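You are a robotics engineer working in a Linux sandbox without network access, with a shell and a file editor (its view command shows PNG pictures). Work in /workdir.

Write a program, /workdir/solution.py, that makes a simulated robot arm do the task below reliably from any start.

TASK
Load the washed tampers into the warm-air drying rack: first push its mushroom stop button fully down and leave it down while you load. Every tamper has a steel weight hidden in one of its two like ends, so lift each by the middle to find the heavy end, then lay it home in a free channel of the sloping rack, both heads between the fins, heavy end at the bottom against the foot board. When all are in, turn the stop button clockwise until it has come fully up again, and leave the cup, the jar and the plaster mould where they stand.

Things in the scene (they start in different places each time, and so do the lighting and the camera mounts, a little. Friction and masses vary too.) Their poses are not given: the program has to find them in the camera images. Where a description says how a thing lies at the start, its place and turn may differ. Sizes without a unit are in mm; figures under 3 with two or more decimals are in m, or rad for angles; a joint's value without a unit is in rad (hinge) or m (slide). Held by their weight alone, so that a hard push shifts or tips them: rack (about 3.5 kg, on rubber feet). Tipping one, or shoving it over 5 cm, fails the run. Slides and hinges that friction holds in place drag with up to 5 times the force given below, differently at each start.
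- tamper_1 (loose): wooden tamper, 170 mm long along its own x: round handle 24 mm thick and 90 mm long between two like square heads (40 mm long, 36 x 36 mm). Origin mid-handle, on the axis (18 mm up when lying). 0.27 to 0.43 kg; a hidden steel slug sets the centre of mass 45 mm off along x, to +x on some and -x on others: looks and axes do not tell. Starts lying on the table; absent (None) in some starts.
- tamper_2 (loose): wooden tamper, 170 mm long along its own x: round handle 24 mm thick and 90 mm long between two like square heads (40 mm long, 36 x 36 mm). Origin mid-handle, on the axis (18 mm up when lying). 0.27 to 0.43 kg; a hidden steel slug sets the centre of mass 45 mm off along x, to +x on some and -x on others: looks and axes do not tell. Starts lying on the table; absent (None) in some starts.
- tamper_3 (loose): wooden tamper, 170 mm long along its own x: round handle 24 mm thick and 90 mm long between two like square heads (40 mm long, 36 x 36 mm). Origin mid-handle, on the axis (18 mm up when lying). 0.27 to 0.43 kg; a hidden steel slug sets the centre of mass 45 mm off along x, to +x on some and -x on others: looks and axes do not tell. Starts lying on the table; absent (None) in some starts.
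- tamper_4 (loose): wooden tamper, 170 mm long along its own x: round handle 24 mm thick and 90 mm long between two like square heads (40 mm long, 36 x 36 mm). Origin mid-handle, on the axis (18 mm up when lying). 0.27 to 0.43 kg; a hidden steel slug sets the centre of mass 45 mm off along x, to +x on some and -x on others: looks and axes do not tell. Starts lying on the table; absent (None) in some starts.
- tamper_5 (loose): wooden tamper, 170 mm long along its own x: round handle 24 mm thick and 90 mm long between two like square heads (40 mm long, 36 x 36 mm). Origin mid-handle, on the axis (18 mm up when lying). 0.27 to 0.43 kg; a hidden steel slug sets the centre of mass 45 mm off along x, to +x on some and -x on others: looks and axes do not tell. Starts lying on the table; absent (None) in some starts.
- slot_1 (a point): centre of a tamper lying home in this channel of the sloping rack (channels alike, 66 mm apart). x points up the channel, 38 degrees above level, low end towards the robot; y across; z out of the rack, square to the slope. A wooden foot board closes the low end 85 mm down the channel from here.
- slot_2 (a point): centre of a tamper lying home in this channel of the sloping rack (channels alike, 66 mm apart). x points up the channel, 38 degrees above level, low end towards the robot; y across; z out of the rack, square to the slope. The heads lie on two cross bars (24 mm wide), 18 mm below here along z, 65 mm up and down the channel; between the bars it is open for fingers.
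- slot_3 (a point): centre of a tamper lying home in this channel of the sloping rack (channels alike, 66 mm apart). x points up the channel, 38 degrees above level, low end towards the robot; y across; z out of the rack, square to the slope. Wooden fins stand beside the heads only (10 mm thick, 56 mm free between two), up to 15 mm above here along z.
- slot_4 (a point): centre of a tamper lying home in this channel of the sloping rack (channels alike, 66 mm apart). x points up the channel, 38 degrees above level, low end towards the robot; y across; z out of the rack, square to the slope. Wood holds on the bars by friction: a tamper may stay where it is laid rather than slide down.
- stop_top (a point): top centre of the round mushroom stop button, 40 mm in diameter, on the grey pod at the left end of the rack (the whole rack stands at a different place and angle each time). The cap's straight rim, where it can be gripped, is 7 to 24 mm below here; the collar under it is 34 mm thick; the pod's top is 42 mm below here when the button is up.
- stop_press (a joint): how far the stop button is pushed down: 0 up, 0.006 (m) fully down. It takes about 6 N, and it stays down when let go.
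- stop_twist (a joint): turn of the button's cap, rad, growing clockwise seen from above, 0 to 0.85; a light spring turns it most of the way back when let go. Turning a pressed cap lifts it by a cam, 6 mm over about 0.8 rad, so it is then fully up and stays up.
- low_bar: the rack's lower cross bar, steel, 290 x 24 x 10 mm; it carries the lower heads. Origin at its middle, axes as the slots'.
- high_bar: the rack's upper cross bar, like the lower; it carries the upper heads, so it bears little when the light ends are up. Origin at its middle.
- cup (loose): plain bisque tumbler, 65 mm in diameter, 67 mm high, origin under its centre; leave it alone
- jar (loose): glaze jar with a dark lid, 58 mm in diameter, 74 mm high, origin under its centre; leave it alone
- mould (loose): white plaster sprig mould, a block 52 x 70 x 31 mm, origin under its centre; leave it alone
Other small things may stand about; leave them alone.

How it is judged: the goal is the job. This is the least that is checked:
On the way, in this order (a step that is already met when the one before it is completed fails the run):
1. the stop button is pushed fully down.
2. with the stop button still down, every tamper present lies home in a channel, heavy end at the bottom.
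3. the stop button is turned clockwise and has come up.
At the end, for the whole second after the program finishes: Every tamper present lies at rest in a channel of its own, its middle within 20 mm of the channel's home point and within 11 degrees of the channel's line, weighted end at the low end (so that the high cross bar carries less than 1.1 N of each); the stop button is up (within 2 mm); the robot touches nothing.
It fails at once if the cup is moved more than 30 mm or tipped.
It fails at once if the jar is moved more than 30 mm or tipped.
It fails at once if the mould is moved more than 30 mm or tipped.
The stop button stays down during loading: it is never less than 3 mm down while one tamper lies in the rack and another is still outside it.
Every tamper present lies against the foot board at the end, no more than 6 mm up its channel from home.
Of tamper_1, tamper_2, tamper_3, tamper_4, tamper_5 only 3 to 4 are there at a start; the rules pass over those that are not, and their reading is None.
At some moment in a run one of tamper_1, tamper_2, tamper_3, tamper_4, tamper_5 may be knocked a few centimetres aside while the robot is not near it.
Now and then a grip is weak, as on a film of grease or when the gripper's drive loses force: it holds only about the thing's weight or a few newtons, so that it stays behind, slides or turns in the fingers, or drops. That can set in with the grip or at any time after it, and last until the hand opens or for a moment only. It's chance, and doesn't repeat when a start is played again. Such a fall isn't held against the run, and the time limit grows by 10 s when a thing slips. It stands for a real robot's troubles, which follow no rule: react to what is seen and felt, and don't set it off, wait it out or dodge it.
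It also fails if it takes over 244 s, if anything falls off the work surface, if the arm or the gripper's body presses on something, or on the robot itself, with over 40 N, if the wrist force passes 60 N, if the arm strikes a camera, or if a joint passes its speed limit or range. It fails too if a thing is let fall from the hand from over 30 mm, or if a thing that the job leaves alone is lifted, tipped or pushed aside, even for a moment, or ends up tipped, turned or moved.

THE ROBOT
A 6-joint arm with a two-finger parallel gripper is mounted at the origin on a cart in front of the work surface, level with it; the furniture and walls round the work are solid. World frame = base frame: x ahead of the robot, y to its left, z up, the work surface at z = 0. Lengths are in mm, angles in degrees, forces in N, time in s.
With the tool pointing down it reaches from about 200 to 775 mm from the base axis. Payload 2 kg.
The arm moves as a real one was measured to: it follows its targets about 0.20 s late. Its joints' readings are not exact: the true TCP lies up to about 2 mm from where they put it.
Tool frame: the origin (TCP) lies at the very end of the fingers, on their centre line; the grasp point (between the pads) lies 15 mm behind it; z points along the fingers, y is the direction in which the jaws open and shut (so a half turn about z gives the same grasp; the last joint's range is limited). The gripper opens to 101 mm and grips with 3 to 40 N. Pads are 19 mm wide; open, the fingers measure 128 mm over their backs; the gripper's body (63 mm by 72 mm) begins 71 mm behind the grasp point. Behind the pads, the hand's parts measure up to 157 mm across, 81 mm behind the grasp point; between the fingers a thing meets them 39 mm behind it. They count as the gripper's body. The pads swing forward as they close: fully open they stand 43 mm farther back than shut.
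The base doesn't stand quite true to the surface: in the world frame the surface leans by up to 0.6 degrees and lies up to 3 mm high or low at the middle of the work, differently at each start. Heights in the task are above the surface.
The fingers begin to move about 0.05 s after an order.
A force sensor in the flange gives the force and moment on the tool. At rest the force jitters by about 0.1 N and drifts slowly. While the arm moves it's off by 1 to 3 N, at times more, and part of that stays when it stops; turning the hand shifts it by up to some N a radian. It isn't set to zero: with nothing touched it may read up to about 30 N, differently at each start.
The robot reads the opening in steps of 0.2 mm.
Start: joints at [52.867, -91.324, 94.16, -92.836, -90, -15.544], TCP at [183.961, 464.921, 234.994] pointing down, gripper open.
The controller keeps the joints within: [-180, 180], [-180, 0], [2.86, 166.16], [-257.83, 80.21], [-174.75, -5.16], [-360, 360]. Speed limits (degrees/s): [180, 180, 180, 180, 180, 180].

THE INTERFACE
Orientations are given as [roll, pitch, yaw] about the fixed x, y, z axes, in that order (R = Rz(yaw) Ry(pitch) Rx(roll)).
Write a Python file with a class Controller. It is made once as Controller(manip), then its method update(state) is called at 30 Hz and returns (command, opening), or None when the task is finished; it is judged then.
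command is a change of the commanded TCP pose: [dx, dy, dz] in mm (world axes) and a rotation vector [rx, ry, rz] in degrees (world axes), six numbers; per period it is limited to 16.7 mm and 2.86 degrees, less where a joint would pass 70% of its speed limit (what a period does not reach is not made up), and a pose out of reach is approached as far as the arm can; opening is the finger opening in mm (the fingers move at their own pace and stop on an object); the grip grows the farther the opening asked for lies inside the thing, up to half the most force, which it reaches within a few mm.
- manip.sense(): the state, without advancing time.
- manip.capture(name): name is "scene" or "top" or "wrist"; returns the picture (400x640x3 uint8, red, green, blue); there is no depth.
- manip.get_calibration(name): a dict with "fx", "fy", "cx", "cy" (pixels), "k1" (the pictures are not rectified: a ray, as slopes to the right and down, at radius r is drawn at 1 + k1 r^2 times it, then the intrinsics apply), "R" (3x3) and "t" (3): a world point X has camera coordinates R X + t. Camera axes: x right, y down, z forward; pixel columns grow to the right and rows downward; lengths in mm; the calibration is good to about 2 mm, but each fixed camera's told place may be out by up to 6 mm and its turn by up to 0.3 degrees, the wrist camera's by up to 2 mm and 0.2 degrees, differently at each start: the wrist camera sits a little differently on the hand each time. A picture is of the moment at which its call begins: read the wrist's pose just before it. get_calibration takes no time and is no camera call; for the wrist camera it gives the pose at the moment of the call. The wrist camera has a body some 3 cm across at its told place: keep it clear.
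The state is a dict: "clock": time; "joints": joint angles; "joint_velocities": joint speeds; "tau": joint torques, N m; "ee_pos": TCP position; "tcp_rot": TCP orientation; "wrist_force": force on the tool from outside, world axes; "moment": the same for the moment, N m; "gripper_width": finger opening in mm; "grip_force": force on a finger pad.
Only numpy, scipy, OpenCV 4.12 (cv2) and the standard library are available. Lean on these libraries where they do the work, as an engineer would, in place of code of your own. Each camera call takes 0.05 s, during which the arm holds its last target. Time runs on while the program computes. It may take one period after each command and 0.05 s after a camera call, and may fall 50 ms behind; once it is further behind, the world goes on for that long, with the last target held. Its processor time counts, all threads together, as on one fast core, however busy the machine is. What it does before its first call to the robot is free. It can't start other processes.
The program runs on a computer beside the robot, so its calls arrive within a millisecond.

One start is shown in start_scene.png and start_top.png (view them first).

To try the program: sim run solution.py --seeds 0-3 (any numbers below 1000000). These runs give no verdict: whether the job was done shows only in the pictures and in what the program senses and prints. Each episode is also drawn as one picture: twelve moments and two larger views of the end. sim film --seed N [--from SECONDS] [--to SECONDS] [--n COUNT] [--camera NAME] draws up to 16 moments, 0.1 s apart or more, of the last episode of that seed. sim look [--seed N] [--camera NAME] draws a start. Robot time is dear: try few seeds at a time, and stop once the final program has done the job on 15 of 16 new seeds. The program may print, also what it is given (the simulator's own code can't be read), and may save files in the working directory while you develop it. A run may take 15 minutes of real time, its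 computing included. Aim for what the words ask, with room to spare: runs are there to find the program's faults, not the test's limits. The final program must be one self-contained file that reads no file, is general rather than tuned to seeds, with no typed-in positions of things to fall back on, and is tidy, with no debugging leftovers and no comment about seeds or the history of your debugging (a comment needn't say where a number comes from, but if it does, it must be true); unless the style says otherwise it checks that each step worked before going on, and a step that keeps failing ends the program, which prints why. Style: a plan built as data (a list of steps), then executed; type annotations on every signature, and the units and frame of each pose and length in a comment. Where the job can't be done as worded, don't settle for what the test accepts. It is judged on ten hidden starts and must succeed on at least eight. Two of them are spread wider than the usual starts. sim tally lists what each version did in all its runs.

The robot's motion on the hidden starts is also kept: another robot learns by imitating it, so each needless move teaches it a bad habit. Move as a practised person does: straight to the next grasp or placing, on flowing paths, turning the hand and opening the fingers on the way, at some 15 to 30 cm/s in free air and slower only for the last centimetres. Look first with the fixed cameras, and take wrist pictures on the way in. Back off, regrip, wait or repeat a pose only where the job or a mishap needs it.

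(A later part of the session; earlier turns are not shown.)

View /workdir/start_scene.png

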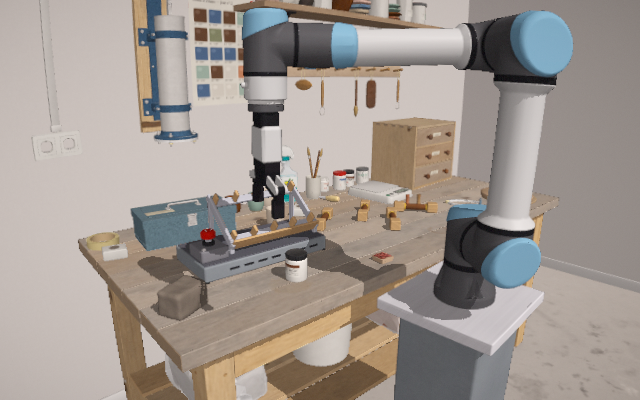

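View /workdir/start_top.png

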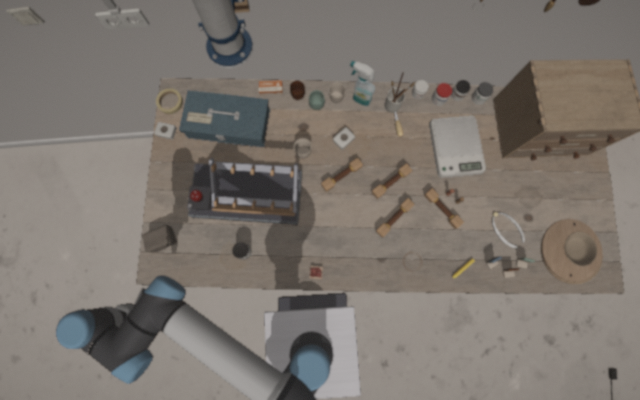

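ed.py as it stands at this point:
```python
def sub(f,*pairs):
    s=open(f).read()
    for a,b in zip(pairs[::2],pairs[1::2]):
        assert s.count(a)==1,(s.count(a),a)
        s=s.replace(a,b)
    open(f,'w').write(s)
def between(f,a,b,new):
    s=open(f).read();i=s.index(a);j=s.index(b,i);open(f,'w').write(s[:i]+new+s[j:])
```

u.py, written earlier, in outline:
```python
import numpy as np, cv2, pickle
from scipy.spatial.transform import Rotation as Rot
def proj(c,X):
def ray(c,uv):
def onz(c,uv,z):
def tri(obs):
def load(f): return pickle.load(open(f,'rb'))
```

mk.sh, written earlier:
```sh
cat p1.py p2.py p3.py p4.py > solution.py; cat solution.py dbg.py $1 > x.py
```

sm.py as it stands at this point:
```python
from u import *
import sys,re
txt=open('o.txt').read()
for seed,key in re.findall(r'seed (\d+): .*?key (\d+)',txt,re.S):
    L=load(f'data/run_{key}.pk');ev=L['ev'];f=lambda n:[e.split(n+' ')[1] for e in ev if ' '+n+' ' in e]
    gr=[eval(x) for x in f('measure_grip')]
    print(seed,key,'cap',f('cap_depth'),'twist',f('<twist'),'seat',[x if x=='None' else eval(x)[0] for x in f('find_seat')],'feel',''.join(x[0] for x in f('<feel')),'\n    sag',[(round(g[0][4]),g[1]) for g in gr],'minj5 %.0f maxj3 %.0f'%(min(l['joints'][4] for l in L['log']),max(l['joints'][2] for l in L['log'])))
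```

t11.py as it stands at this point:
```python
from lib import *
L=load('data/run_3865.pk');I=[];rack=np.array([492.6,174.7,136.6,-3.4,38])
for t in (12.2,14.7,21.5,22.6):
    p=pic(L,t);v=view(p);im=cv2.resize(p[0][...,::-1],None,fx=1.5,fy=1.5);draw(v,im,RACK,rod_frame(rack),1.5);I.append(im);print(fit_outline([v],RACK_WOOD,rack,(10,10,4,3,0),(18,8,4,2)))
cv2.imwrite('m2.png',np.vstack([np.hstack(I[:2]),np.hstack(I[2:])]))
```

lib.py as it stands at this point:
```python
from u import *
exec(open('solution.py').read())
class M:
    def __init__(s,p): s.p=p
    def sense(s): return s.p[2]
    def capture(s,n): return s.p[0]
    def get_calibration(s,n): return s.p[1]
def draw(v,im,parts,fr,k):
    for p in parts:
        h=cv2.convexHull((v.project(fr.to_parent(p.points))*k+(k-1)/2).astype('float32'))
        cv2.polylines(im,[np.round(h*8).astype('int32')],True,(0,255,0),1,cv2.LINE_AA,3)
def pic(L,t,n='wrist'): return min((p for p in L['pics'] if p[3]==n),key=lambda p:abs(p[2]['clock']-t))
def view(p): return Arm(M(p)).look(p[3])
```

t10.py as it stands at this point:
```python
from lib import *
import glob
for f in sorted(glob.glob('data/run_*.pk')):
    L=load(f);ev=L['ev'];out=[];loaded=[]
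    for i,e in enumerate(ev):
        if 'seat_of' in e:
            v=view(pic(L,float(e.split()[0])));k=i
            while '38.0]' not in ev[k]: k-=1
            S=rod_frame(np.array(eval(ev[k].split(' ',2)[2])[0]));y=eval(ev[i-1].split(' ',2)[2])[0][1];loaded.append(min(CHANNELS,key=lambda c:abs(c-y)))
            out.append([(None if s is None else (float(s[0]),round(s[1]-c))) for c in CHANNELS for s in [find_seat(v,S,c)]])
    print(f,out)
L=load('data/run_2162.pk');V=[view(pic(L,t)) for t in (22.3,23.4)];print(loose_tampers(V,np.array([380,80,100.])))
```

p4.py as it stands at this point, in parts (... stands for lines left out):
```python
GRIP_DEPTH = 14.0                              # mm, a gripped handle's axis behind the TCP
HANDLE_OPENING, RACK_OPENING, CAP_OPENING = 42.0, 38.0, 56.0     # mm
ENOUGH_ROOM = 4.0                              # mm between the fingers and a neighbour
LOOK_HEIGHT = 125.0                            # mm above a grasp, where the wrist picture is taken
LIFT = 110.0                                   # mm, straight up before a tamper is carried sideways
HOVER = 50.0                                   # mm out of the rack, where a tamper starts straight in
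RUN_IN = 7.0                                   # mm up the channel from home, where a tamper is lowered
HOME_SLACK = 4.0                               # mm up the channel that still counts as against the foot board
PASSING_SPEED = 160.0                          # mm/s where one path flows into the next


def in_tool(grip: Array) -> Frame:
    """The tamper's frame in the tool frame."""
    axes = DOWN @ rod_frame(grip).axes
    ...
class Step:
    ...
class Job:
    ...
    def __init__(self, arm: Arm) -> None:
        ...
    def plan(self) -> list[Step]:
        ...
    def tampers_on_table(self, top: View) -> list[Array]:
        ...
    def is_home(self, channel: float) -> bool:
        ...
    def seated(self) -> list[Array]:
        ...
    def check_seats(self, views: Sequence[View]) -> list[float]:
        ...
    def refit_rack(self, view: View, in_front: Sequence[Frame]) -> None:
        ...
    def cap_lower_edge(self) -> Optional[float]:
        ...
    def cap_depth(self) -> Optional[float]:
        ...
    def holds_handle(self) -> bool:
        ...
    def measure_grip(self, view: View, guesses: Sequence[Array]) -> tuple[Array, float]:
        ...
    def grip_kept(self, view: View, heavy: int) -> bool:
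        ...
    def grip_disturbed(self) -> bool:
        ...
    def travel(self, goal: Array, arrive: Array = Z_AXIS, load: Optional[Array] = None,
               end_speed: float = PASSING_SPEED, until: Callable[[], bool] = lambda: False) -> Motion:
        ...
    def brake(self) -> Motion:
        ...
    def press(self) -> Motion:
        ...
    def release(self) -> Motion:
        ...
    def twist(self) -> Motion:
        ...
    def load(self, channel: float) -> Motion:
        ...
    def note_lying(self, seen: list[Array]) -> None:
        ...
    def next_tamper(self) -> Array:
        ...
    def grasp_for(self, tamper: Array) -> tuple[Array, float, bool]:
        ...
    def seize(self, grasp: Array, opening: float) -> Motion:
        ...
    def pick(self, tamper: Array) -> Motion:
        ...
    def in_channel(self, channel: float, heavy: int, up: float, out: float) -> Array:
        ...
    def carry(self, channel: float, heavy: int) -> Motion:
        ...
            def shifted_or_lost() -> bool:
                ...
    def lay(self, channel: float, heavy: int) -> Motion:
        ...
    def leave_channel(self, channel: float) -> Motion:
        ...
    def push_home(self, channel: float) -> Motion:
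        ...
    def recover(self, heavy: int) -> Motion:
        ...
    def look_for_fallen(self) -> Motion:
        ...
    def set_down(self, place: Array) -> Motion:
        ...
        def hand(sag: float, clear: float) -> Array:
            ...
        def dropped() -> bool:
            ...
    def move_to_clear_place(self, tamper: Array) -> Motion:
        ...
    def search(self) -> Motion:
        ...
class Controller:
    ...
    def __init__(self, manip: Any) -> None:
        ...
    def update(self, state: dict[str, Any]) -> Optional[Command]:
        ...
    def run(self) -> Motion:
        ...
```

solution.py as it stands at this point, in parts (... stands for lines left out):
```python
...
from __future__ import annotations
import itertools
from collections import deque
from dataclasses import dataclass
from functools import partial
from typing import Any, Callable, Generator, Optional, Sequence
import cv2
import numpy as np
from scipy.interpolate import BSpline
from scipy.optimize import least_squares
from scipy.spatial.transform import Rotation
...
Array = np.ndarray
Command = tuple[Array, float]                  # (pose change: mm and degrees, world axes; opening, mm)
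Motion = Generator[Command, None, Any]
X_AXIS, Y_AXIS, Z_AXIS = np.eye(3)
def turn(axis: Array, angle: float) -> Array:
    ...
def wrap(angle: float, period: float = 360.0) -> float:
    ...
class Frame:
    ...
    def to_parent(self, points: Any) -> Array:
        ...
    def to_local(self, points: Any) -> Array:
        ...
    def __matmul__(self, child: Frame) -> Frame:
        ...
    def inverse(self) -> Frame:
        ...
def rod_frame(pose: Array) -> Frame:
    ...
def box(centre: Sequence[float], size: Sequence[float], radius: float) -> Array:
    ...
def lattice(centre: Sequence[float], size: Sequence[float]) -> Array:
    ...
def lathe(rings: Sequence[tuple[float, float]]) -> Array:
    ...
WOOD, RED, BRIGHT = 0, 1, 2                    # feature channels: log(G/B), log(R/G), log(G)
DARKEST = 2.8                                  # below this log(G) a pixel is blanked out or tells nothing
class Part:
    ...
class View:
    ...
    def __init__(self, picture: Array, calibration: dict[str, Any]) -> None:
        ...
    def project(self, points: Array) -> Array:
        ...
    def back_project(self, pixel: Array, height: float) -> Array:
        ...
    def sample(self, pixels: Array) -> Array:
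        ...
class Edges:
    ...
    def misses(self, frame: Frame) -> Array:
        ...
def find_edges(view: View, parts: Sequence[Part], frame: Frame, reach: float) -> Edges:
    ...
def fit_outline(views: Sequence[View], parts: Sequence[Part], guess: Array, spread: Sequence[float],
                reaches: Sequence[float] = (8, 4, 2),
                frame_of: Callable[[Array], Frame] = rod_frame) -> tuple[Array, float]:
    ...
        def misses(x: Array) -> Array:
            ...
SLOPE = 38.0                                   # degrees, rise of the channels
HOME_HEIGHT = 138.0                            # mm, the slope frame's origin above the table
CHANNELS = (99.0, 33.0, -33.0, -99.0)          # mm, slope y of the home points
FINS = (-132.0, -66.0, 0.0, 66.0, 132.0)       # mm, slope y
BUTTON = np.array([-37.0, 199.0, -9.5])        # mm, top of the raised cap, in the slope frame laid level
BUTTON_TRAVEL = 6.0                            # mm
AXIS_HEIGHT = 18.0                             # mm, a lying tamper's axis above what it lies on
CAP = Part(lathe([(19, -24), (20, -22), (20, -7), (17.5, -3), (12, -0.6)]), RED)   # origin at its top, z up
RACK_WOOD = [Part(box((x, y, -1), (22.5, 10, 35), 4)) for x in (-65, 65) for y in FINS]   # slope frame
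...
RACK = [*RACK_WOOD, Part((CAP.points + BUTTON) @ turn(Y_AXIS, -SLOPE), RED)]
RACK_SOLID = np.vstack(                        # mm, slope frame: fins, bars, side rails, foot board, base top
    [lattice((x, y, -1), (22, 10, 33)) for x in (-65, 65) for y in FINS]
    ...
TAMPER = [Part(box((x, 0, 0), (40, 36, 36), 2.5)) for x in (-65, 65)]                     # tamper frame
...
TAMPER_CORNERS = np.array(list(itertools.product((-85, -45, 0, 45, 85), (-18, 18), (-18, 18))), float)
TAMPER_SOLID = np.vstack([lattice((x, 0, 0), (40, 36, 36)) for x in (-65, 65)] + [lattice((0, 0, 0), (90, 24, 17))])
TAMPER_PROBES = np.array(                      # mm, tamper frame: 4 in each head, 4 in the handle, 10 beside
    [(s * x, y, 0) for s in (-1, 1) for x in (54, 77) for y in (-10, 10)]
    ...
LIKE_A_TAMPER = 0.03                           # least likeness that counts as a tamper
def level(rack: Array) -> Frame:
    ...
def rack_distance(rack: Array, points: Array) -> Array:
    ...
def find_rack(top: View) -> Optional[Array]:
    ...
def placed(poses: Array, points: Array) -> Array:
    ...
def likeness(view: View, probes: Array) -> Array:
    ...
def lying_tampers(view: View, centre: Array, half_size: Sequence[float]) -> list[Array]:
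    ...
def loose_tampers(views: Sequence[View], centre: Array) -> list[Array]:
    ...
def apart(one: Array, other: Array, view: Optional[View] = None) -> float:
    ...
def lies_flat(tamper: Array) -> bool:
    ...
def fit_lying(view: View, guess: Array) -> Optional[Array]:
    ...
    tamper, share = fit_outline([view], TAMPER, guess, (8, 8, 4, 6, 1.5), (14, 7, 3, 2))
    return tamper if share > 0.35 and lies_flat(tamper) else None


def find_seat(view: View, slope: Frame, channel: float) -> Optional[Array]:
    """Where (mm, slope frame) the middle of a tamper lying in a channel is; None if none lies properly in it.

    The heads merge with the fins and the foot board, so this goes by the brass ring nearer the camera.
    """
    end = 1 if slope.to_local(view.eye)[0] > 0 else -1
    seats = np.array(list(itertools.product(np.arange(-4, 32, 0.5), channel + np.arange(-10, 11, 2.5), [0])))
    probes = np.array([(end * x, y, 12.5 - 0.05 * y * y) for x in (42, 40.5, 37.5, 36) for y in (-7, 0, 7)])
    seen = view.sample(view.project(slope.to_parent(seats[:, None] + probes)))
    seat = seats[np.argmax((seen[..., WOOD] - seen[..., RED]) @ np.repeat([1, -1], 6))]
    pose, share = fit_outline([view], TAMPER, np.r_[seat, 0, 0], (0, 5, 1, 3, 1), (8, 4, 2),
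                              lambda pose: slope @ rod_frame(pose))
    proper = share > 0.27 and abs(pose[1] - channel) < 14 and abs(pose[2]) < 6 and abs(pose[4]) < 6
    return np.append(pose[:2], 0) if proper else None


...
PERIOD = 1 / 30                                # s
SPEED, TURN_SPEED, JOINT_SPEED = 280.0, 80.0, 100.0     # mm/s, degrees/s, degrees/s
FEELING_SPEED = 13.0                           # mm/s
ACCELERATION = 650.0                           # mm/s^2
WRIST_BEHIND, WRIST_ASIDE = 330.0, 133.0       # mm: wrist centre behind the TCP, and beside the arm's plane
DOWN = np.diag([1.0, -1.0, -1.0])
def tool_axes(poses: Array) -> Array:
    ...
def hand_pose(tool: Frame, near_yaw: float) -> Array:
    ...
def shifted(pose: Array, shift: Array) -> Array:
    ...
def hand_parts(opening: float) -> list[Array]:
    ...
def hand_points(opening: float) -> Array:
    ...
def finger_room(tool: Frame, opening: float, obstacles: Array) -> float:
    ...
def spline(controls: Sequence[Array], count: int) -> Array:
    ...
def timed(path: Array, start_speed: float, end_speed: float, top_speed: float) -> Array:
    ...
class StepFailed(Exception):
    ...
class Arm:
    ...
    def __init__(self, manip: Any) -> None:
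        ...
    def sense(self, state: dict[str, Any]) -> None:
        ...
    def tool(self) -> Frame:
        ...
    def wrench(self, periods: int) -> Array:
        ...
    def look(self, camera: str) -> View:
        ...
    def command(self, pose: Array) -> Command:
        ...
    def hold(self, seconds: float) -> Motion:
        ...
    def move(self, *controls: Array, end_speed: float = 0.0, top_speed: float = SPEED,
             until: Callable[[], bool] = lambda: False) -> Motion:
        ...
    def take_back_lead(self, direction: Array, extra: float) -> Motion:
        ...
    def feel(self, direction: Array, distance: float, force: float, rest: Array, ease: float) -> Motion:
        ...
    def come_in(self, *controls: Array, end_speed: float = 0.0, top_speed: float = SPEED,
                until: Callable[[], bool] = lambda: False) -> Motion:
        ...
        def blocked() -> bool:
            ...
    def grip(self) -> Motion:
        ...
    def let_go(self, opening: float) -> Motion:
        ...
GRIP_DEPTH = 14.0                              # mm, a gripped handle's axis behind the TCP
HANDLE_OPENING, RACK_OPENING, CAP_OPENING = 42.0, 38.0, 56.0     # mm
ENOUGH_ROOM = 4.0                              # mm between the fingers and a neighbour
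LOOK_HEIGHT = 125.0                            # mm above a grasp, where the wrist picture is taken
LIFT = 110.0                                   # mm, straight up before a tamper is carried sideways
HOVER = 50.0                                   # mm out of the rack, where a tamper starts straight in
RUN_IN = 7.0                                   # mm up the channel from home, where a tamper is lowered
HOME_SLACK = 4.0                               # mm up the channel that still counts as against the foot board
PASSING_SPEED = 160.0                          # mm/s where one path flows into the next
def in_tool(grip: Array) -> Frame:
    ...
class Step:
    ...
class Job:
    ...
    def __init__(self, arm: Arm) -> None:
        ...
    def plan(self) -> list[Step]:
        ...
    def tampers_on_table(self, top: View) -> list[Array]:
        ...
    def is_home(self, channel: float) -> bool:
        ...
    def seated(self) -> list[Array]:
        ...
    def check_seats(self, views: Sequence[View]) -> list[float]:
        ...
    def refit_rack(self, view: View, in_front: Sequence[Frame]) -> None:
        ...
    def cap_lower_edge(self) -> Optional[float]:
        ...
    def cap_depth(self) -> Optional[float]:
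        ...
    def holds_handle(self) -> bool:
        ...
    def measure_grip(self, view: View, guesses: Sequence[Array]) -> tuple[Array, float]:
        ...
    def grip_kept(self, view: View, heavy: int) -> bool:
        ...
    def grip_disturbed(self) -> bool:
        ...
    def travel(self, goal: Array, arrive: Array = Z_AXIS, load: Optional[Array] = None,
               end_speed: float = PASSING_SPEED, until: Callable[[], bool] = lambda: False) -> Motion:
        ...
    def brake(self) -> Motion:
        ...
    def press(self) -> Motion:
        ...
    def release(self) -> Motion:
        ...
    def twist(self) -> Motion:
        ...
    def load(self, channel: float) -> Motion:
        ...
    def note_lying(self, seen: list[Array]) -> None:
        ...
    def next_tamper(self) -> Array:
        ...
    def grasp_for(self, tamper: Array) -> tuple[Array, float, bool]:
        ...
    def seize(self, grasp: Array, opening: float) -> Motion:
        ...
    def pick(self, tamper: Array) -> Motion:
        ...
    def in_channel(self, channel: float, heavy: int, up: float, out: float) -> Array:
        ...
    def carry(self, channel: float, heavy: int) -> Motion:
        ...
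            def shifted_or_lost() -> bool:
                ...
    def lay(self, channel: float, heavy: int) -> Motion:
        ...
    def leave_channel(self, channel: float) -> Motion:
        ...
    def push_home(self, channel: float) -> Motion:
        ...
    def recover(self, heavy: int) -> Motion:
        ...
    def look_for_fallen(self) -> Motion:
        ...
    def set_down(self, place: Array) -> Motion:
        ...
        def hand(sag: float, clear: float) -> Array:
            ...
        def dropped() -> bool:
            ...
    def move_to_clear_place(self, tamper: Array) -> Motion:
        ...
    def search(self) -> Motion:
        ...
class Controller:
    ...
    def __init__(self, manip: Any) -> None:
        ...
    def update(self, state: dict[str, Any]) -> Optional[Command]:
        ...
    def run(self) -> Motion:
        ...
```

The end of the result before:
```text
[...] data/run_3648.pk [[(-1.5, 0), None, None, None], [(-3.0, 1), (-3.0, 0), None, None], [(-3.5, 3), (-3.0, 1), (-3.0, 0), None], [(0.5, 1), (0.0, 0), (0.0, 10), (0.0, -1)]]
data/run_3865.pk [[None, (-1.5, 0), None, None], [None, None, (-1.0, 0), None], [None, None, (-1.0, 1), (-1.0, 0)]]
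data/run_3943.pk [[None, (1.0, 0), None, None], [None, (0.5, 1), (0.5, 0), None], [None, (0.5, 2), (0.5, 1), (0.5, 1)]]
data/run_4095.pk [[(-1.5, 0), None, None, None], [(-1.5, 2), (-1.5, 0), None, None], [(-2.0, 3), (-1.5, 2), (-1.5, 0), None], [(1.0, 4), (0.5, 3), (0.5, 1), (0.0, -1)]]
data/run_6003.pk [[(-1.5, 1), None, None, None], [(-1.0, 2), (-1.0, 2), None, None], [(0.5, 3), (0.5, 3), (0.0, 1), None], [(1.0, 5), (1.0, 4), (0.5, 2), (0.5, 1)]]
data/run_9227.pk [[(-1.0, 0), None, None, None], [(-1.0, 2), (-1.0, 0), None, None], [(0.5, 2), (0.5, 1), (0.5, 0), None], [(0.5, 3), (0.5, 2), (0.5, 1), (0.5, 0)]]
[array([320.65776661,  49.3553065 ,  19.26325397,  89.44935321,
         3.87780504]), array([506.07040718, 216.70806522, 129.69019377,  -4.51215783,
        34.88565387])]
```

```bash
cd /workdir; cat > t11.py <<'E'
from lib import *
I=[]
for key,n in (('1061',2),('1061',3),('218',3),('308',3)):
    L=load(f'data/run_{key}.pk');ev=L['ev'];i=[i for i,e in enumerate(ev) if 'seat_of' in e][n];p=pic(L,float(ev[i].split()[0]));v=view(p);k=i
    while '38.0]' not in ev[k]: k-=1
    S=rod_frame(np.array(eval(ev[k].split(' ',2)[2])[0]));f=fit_outline
    def fit_outline(*a): r=f(*a);print(a[2],r);return r
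    find_seat(v,S,99.);fit_outline=f
    im=cv2.resize(p[0][...,::-1],None,fx=1.5,fy=1.5);draw(v,im,TAMPER,S@rod_frame(np.array([0,99,0,0,0.])),1.5);I.append(im)
cv2.imwrite('m2.png',np.vstack([np.hstack(I[:2]),np.hstack(I[2:])]))
E
sed -i 's/from lib import \*/exec(open("lib.py").read())/' t11.py; python3 t11.py
```

View /workdir/m2.png

```text
[-1. 99.  0.  0.  0.] (array([ -1.        , 100.25500478,   0.32864372,  -0.76749502,
        -0.46760928]), 0.25925925925925924)
[ 0.  91.5  0.   0.   0. ] (array([ 0.        , 92.23557547,  0.75268971,  0.80865907, -0.80349106]), 0.09411764705882353)
[ 0.  91.5  0.   0.   0. ] (array([ 0.        , 93.03512541,  0.7494907 , -1.08120751, -0.86581109]), 0.13793103448275862)
[-1. 94.  0.  0.  0.] (array([-1.        , 94.81725038,  0.79466291, -0.28916265, -0.89521935]), 0.1566265060240964)
```

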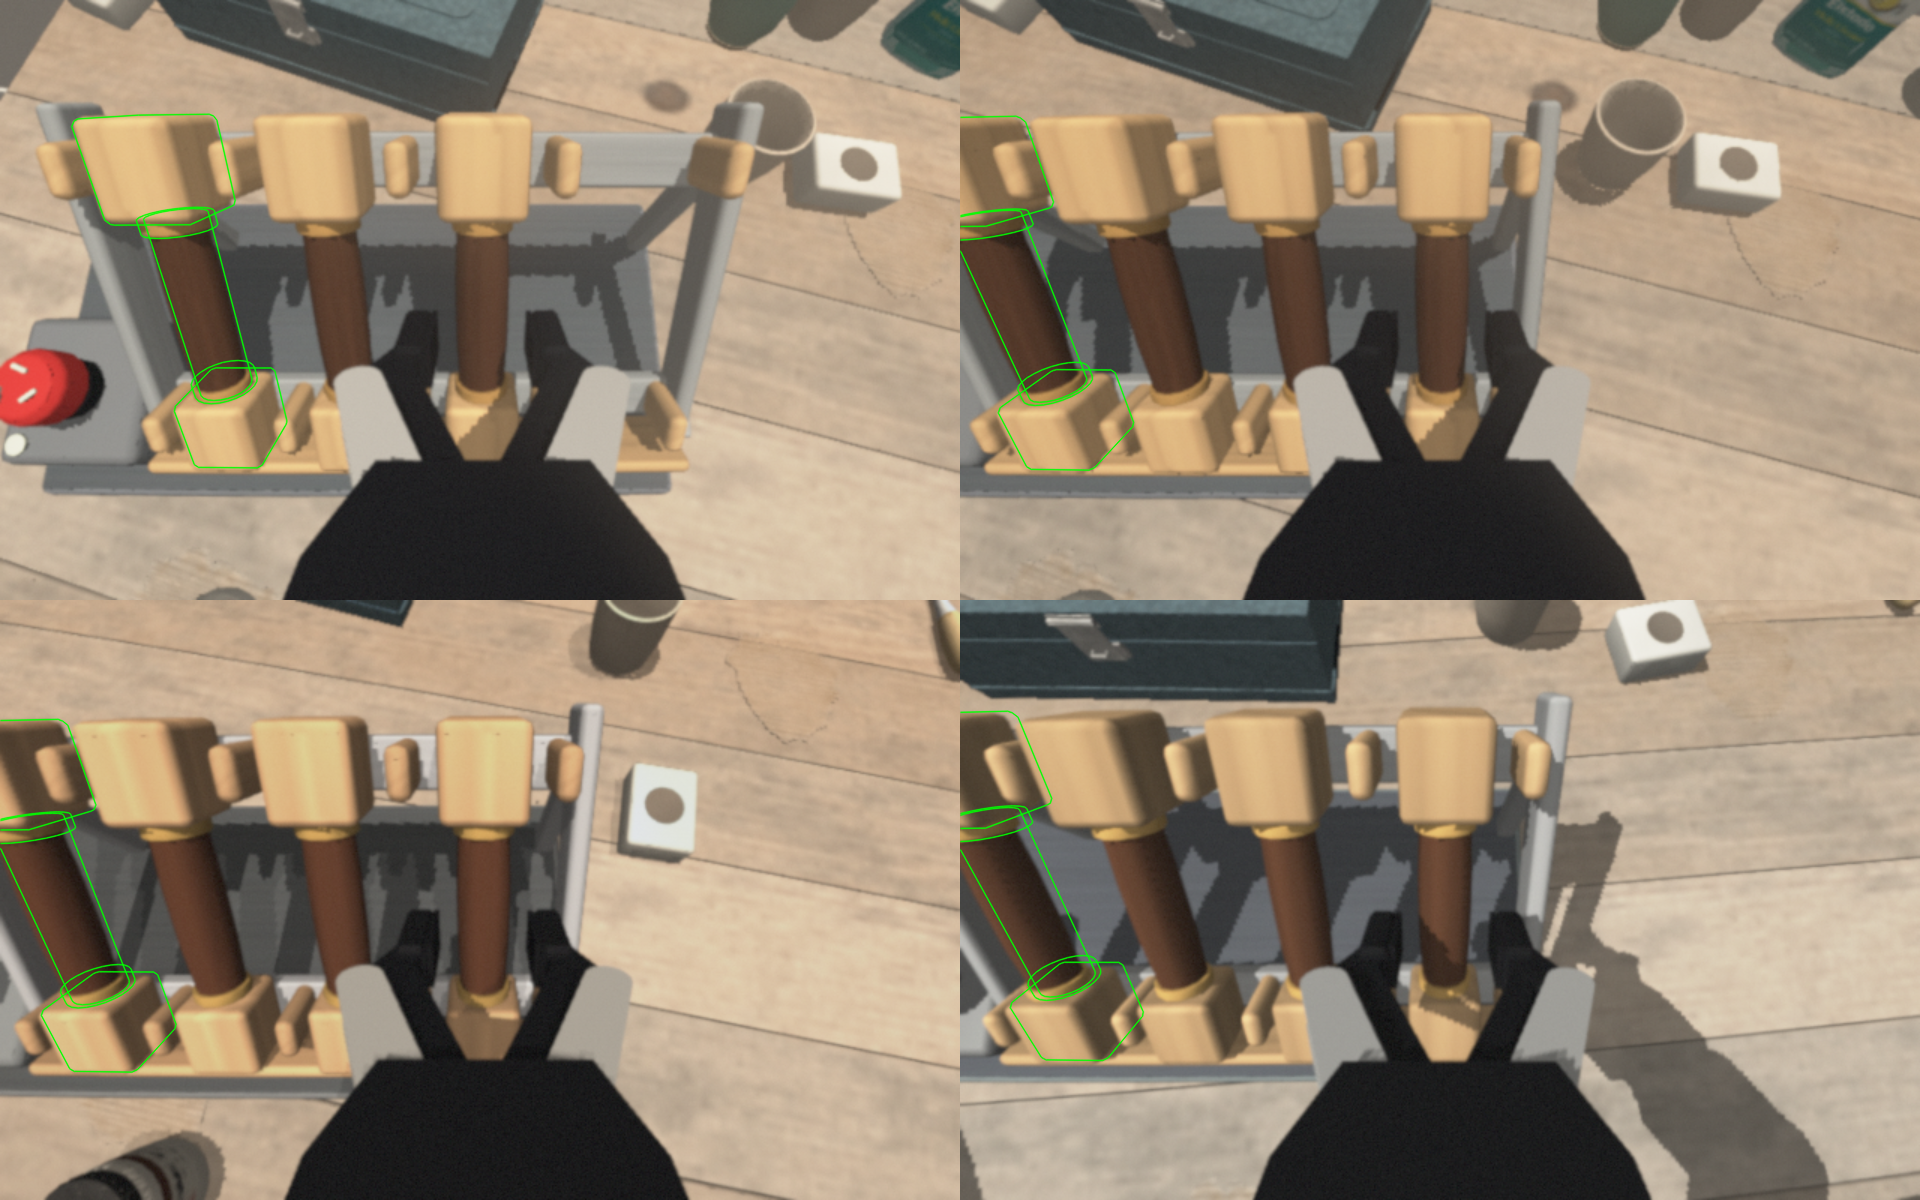

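```bash
cd /workdir; python3 - <<'E'
from ed import *
s=open('p2.py').read();i=s.index('    The heads merge with')
open('p2.py','w').write(s[:i]+'''    The heads merge with the fins and the foot board, so this goes by the brass rings at the handle's ends.
    """
    facing = (slope.to_local(view.eye) - channel * Y_AXIS) * [0, 1, 1]
    facing /= np.linalg.norm(facing)
    aside = np.cross(X_AXIS, facing)
    seats = np.array(list(itertools.product(np.arange(-4, 32, 0.5), channel + np.arange(-10, 11, 2.5), [0])))

    def step(channels: Sequence[float], inner: list[Array], outer: list[Array]) -> Array:
        """For each seat, the mean colour step between pairs of points (mm, tamper frame) that are in view."""
        first, second = (view.sample(view.project(slope.to_parent(seats[:, None] + np.array(points))))
                         for points in (inner, outer))
        known = np.minimum(first, second)[..., BRIGHT] > DARKEST
        return ((first - second) @ channels * known).sum(1) / np.maximum(known.sum(1), 3)

    rings = step((1, -1, 0), *([end * x * X_AXIS + 12 * facing + y * aside for end in (-1, 1) for y in (-4, 0, 4)]
                               for x in (40.5, 37.5)))
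    sides = step((1, 1, 0), *([x * X_AXIS + side * y * aside for side in (-1, 1) for x in (-20, 0, 20)]
                              for y in (9.5, 14.5)))
    best = np.argmax(rings + sides)
    hiding = [Part(part.points - seats[best], traced=False) for part in RACK_WOOD]
    pose, share = fit_outline([view], TAMPER + hiding, np.r_[seats[best], 0, 0], (0, 3, 1, 3, 1), (6, 3, 2),
                              lambda pose: slope @ rod_frame(pose))
    proper = rings[best] > 0.08 and share > 0.25 and abs(pose[2]) < 6 and abs(pose[4]) < 6
    return np.append(pose[:2], 0) if proper else None

''')
E
sh mk.sh; python3 - <<'E'
s=open('/workdir/t10.py').read().replace("from lib import *","""from u import *
exec(open('solution.py').read().replace('    proper = ','    global DD; DD=(round(float(rings[best]),2),round(share,2))\\n    proper = '))
exec(open('lib.py').read().split('read())')[1])""").replace("(None if s is None else (float(s[0]),round(s[1]-c)))","('-' if s is None else '%.1f/%d'%(s[0],s[1]-c))+' %.2f %.2f'%DD")
exec(s)
E
```

```text
data/run_1061.pk [['-1.0/0 0.22 0.68', '- 0.02 0.03', '- -0.00 0.00', '- 0.01 0.26'], ['-1.0/0 0.25 0.76', '-1.0/0 0.23 0.65', '- 0.02 0.03', '- -0.00 0.21'], ['-0.5/1 0.27 0.59', '-0.5/0 0.24 0.64', '0.0/0 0.23 0.83', '- 0.01 0.14'], ['0.0/2 0.26 0.68', '-0.5/1 0.27 0.64', '-0.5/0 0.25 0.56', '0.5/0 0.20 0.66']]
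data/run_1633.pk [['-3.0/0 0.25 0.68', '- 0.01 0.00', '- 0.02 0.09', '- 0.06 0.00'], ['-1.5/0 0.43 0.64', '-1.0/0 0.35 0.68', '- 0.02 0.00', '- -0.01 0.21'], ['-0.5/0 0.38 0.57', '-0.5/0 0.44 0.48', '0.0/0 0.33 0.78', '- 0.04 0.24'], ['1.0/2 0.39 0.66', '0.5/2 0.43 0.80', '0.5/2 0.50 0.56', '-0.5/0 0.34 0.60']]
data/run_2162.pk [['- 0.01 0.06', '0.5/0 0.38 0.76', '- 0.01 0.00', '- 0.05 0.10']]
data/run_218.pk [['0.0/0 0.44 0.73', '- 0.02 0.01', '- 0.02 0.03', '- -0.02 0.24'], ['-1.0/1 0.42 0.73', '-0.5/0 0.36 0.78', '- 0.03 0.00', '- 0.00 0.19'], ['1.0/2 0.43 0.59', '0.5/0 0.48 0.70', '0.0/0 0.38 0.59', '- 0.01 0.02'], ['0.0/3 0.37 0.57', '-0.5/1 0.37 0.78', '-0.5/1 0.41 0.72', '0.0/0 0.32 0.67']]
data/run_2683.pk [['- 0.02 0.00', '0.0/0 0.33 0.64', '- 0.02 0.00', '- 0.02 0.02'], ['- -0.00 0.00', '0.5/0 0.45 0.79', '0.0/0 0.34 0.64', '- -0.01 0.20'], ['- -0.01 0.02', '-0.5/1 0.37 0.57', '-0.5/0 0.39 0.76', '0.0/0 0.30 0.76']]
data/run_308.pk [['-1.5/1 0.32 0.68', '- 0.05 0.00', '- 0.03 0.01', '- 0.01 0.27'], ['-1.5/2 0.37 0.56', '-1.0/1 0.33 0.69', '- 0.04 0.00', '- -0.00 0.23'], ['-0.5/3 0.32 0.65', '-1.0/2 0.36 0.55', '0.0/1 0.29 0.80', '- 0.01 0.23'], ['-1.5/5 0.32 0.63', '-1.0/3 0.32 0.73', '-1.0/2 0.35 0.72', '0.0/1 0.25 0.80']]
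data/run_3648.pk [['-1.0/0 0.29 0.83', '- 0.03 0.00', '- 0.02 0.03', '- 0.00 0.35'], ['-2.0/1 0.31 0.84', '-2.0/0 0.19 0.84', '- 0.02 0.00', '- 0.01 0.24'], ['-2.0/2 0.24 0.90', '-2.5/1 0.32 0.84', '-2.0/0 0.19 0.86', '- 0.01 0.17'], ['0.5/1 0.34 0.59', '0.5/0 0.35 0.75', '0.0/10 0.38 0.80', '-0.5/0 0.33 0.79']]
data/run_3865.pk [['- 0.07 0.03', '-0.5/0 0.30 0.80', '- 0.07 0.01', '- -0.01 0.19'], ['- 0.02 0.00', '- 0.08 0.01', '-0.5/0 0.29 0.77', '- 0.01 0.15'], ['- 0.04 0.02', '- 0.03 0.00', '-0.5/0 0.34 0.67', '0.0/0 0.28 0.66']]
data/run_3943.pk [['- 0.00 0.02', '0.5/0 0.36 0.95', '- 0.02 0.03', '- 0.00 0.23'], ['- 0.01 0.08', '0.5/0 0.41 0.70', '0.5/0 0.39 0.78', '- 0.00 0.14'], ['- 0.01 0.04', '0.5/1 0.35 0.62', '0.5/0 0.39 0.73', '0.0/0 0.33 0.71']]
data/run_4095.pk [['-1.5/0 0.32 0.64', '- 0.04 0.06', '- 0.01 0.01', '- 0.01 0.26'], ['-1.5/1 0.35 0.60', '-1.0/0 0.32 0.68', '- 0.03 0.00', '- -0.00 0.22'], ['-1.0/2 0.31 0.86', '-1.5/2 0.36 0.63', '-0.5/0 0.26 0.88', '- 0.00 0.19'], ['0.5/3 0.32 0.72', '0.5/2 0.33 0.82', '0.5/1 0.36 0.72', '0.0/0 0.32 0.74']]
data/run_6003.pk [['-0.5/0 0.26 0.82', '- 0.06 0.00', '- 0.04 0.03', '- -0.01 0.24'], ['-1.0/1 0.34 0.64', '-0.5/2 0.26 0.85', '- 0.07 0.03', '- 0.01 0.25'], ['0.0/2 0.33 0.59', '1.0/2 0.32 0.71', '0.0/1 0.33 0.80', '- -0.00 0.15'], ['1.0/5 0.31 0.43', '0.0/3 0.30 0.72', '0.0/1 0.31 0.67', '-0.5/1 0.28 0.71']]
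data/run_9227.pk [['-0.5/0 0.35 0.72', '- 0.02 0.02', '- 0.00 0.02', '- 0.01 0.24'], ['-1.0/1 0.40 0.59', '-0.5/0 0.37 0.85', '- 0.01 0.00', '- -0.00 0.14'], ['0.5/2 0.39 0.69', '0.5/1 0.46 0.80', '0.5/0 0.38 0.69', '- 0.01 0.13'], ['1.0/4 0.37 0.49', '0.5/2 0.37 0.83', '0.5/1 0.42 0.73', '0.5/0 0.37 0.73']]
[array([320.65776661,  49.3553065 ,  19.26325397,  89.44935321,
         3.87780504]), array([506.07040718, 216.70806522, 129.69019377,  -4.51215783,
        34.88565387])]
```

```bash
cd /workdir; python3 - <<'E'
from ed import *
sub('p2.py','rings[best] > 0.08 and share > 0.25','rings[best] > 0.12 and share > 0.3')
sub('p4.py','HOME_SLACK = 4.0','HOME_SLACK = 3.0')
sub('hack.py',"    tag,nth","""    if CASES[s.key]=='short':
        if not H['over']:
            H['over']=True; f=Arm.feel; n=[0]; global RUN_IN; RUN_IN=14.0
            def feel(a,d,*r):
                n[0]+=1
                if n[0]==2:
                    globals()['RUN_IN']=7.0; return False
                return (yield from f(a,d,*r))
            Arm.feel=feel
        return r
    tag,nth""")
E
echo '{"9227":[">lay",1,-0.0,0.35,45],"1633":"short","3865":[">carry",1,1.5,0.35,45],"2162":[">carry",1,1.9,0.35,45],"3943":[">twist",0,0,99,39.6],"2683":[">carry",2,1.6,0.35,45]}' > cases.json; sh mk.sh hack.py;  sim run x.py --seeds 4,5,6,7,9,10 | tee o.txt ; python3 sm.py
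```

```text
seed 4: ran (72.33 s, 1.19 s of it while the program computed)
  peaks (forces smoothed over 0.04 s; joint_speed as a share of its limit): {'wrist_N': 24.08, 'joint_speed': 0.61}
  printed:
    key 9227
    23.8 s, load channel 2: a tamper does not lie properly in its channel
    36.6 s, load channel 2: a tamper had to be brought back to the table
    all tampers are loaded and the stop button is up
seed 5: ran (45.52 s)
  peaks (forces smoothed over 0.04 s; joint_speed as a share of its limit): {'wrist_N': 26.45, 'joint_speed': 0.46}
  printed:
    key 1633
    all tampers are loaded and the stop button is up
seed 6: ran (94.94 s, 6.28 s of it while the program computed)
  peaks (forces smoothed over 0.04 s; joint_speed as a share of its limit): {'wrist_N': 25.15, 'joint_speed': 0.57}
  printed:
    key 3865
    21.7 s, load channel 3: the tamper slipped on the way
    35.2 s, load channel 4: no tamper is to be seen on the table
    38.5 s, load channel 4: no tamper is to be seen on the table
    50.3 s, load channel 4: a tamper had to be brought back to the table
    62.4 s, load channel 4: no tamper is to be seen on the table
    65.0 s, load channel 4: no tamper is to be seen on the table
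    69.0 s, load channel 4: no tamper is to be seen on the table
    81.1 s, load channel 4: a tamper had to be brought back to the table
    93.5 s, load channel 4: no tamper is to be seen on the table
    stopped: 'load channel 4' keeps failing
seed 7: ran (44.27 s)
  peaks (forces smoothed over 0.04 s; joint_speed as a share of its limit): {'wrist_N': 25.65, 'joint_speed': 0.53}
  printed:
    key 2162
    21.2 s, load channel 3: the tamper slipped on the way
    all tampers are loaded and the stop button is up
seed 9: ran (45.92 s)
  peaks (forces smoothed over 0.04 s; joint_speed as a share of its limit): {'wrist_N': 25.01, 'joint_speed': 0.46}
  printed:
    key 3943
    27.3 s, load channel 4: the tamper slipped as it was lifted
    39.7 s, turn the stop button up: the button has not come up
    all tampers are loaded and the stop button is up
seed 10: stopped at 37.88 s: the arm or the gripper's body pressed on something with over 40 N (gripper body on tamper_1_c2) (37.88 s, 0.14 s of it while the program computed)
  peaks (forces smoothed over 0.04 s; joint_speed as a share of its limit): {'wrist_N': 24.13, 'joint_speed': 0.48}
  printed:
    key 2683
    18.2 s, load channel 3: the tamper slipped as it was lifted
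    31.9 s, load channel 4: the tamper slipped on the way
seed 4 drawn, picture: /workdir/pics/film_37_4.png
seed 5 drawn, picture: /workdir/pics/film_37_5.png
seed 6 drawn, picture: /workdir/pics/film_37_6.png
seed 7 drawn, picture: /workdir/pics/film_37_7.png
seed 9 drawn, picture: /workdir/pics/film_37_9.png
seed 10 drawn, picture: /workdir/pics/film_37_10.png
6 run
4 9227 cap ['6.98', '0.14'] twist ['True'] seat [-0.5, 1.0, 'None', -0.5, 'None', 'None', -1.0, 'None', 'None', 0.5, 0.0, 0.5, 0.5, 0.0, 1.0, 0.5, 0.5, 0.0] feel TTFFTTTTTTT 
    sag [(0, 0.92), (1, 0.9), (-3, 0.88), (-2, 0.73), (-33, 0.84), (-4, 0.81), (-4, 0.85), (-4, 0.85), (-3, 0.71), (-2, 0.92), (-2, 0.68)] minj5 -107 maxj3 134
5 1633 cap ['7.72', '0.31'] twist ['True'] seat [-3.5, -1.5, -1.0, -0.5, -0.5, 0.0, 1.5, 0.5, 0.5, -0.5] feel TTTTTTT 
    sag [(27, 0.95), (28, 0.79), (3, 0.75), (4, 0.73), (0, 0.71), (0, 0.79), (-7, 0.77), (-8, 0.65)] minj5 -101 maxj3 126
6 3865 cap ['7.96'] twist [] seat [-0.5, 0.0, -1.0, -0.5, 'None', -3.5, -1.5, 'None', -1.0, 'None', 'None', 'None', -4.0, -1.0, -0.5, 'None', -3.5, 'None', -3.0, 'None', 'None', 'None', 'None', 'None', -4.0, -1.0, -0.5] feel TTTTTTTTTT 
    sag [(6, 0.9), (7, 0.78), (-2, 0.9), (-46, 0.29), (-29, 0.12), (5, 0.77), (5, 0.79), (24, 0.71), (3, 0.85), (3, 0.89), (25, 0.69), (3, 0.83), (3, 0.85)] minj5 -101 maxj3 138
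7 2162 cap ['7.59', '0.40'] twist ['True'] seat [0.5, -1.0, -0.5, -0.5, -1.0, 0.0] feel TTTTTT 
    sag [(-3, 0.85), (-2, 0.69), (0, 0.77), (40, 0.13), (40, 0.05), (3, 0.87), (3, 0.79), (0, 0.92), (0, 0.92)] minj5 -105 maxj3 143
9 3943 cap ['8.59', '8.73', '0.44'] twist ['False', 'True'] seat [0.5, 0.5, 0.5, 0.0, 0.5, 0.5] feel TTTTTT 
    sag [(-8, 0.88), (-7, 0.71), (-23, 0.83), (-23, 0.79), (-30, 0.75), (-30, 0.86)] minj5 -91 maxj3 130
10 2683 cap ['7.17', '0.16'] twist ['True'] seat [] feel TTTTTT 
    sag [(-5, 0.88), (-3, 0.46), (-7, 0.88), (-6, 0.5), (1, 0.75), (1, 0.71)] minj5 -95 maxj3 130
```

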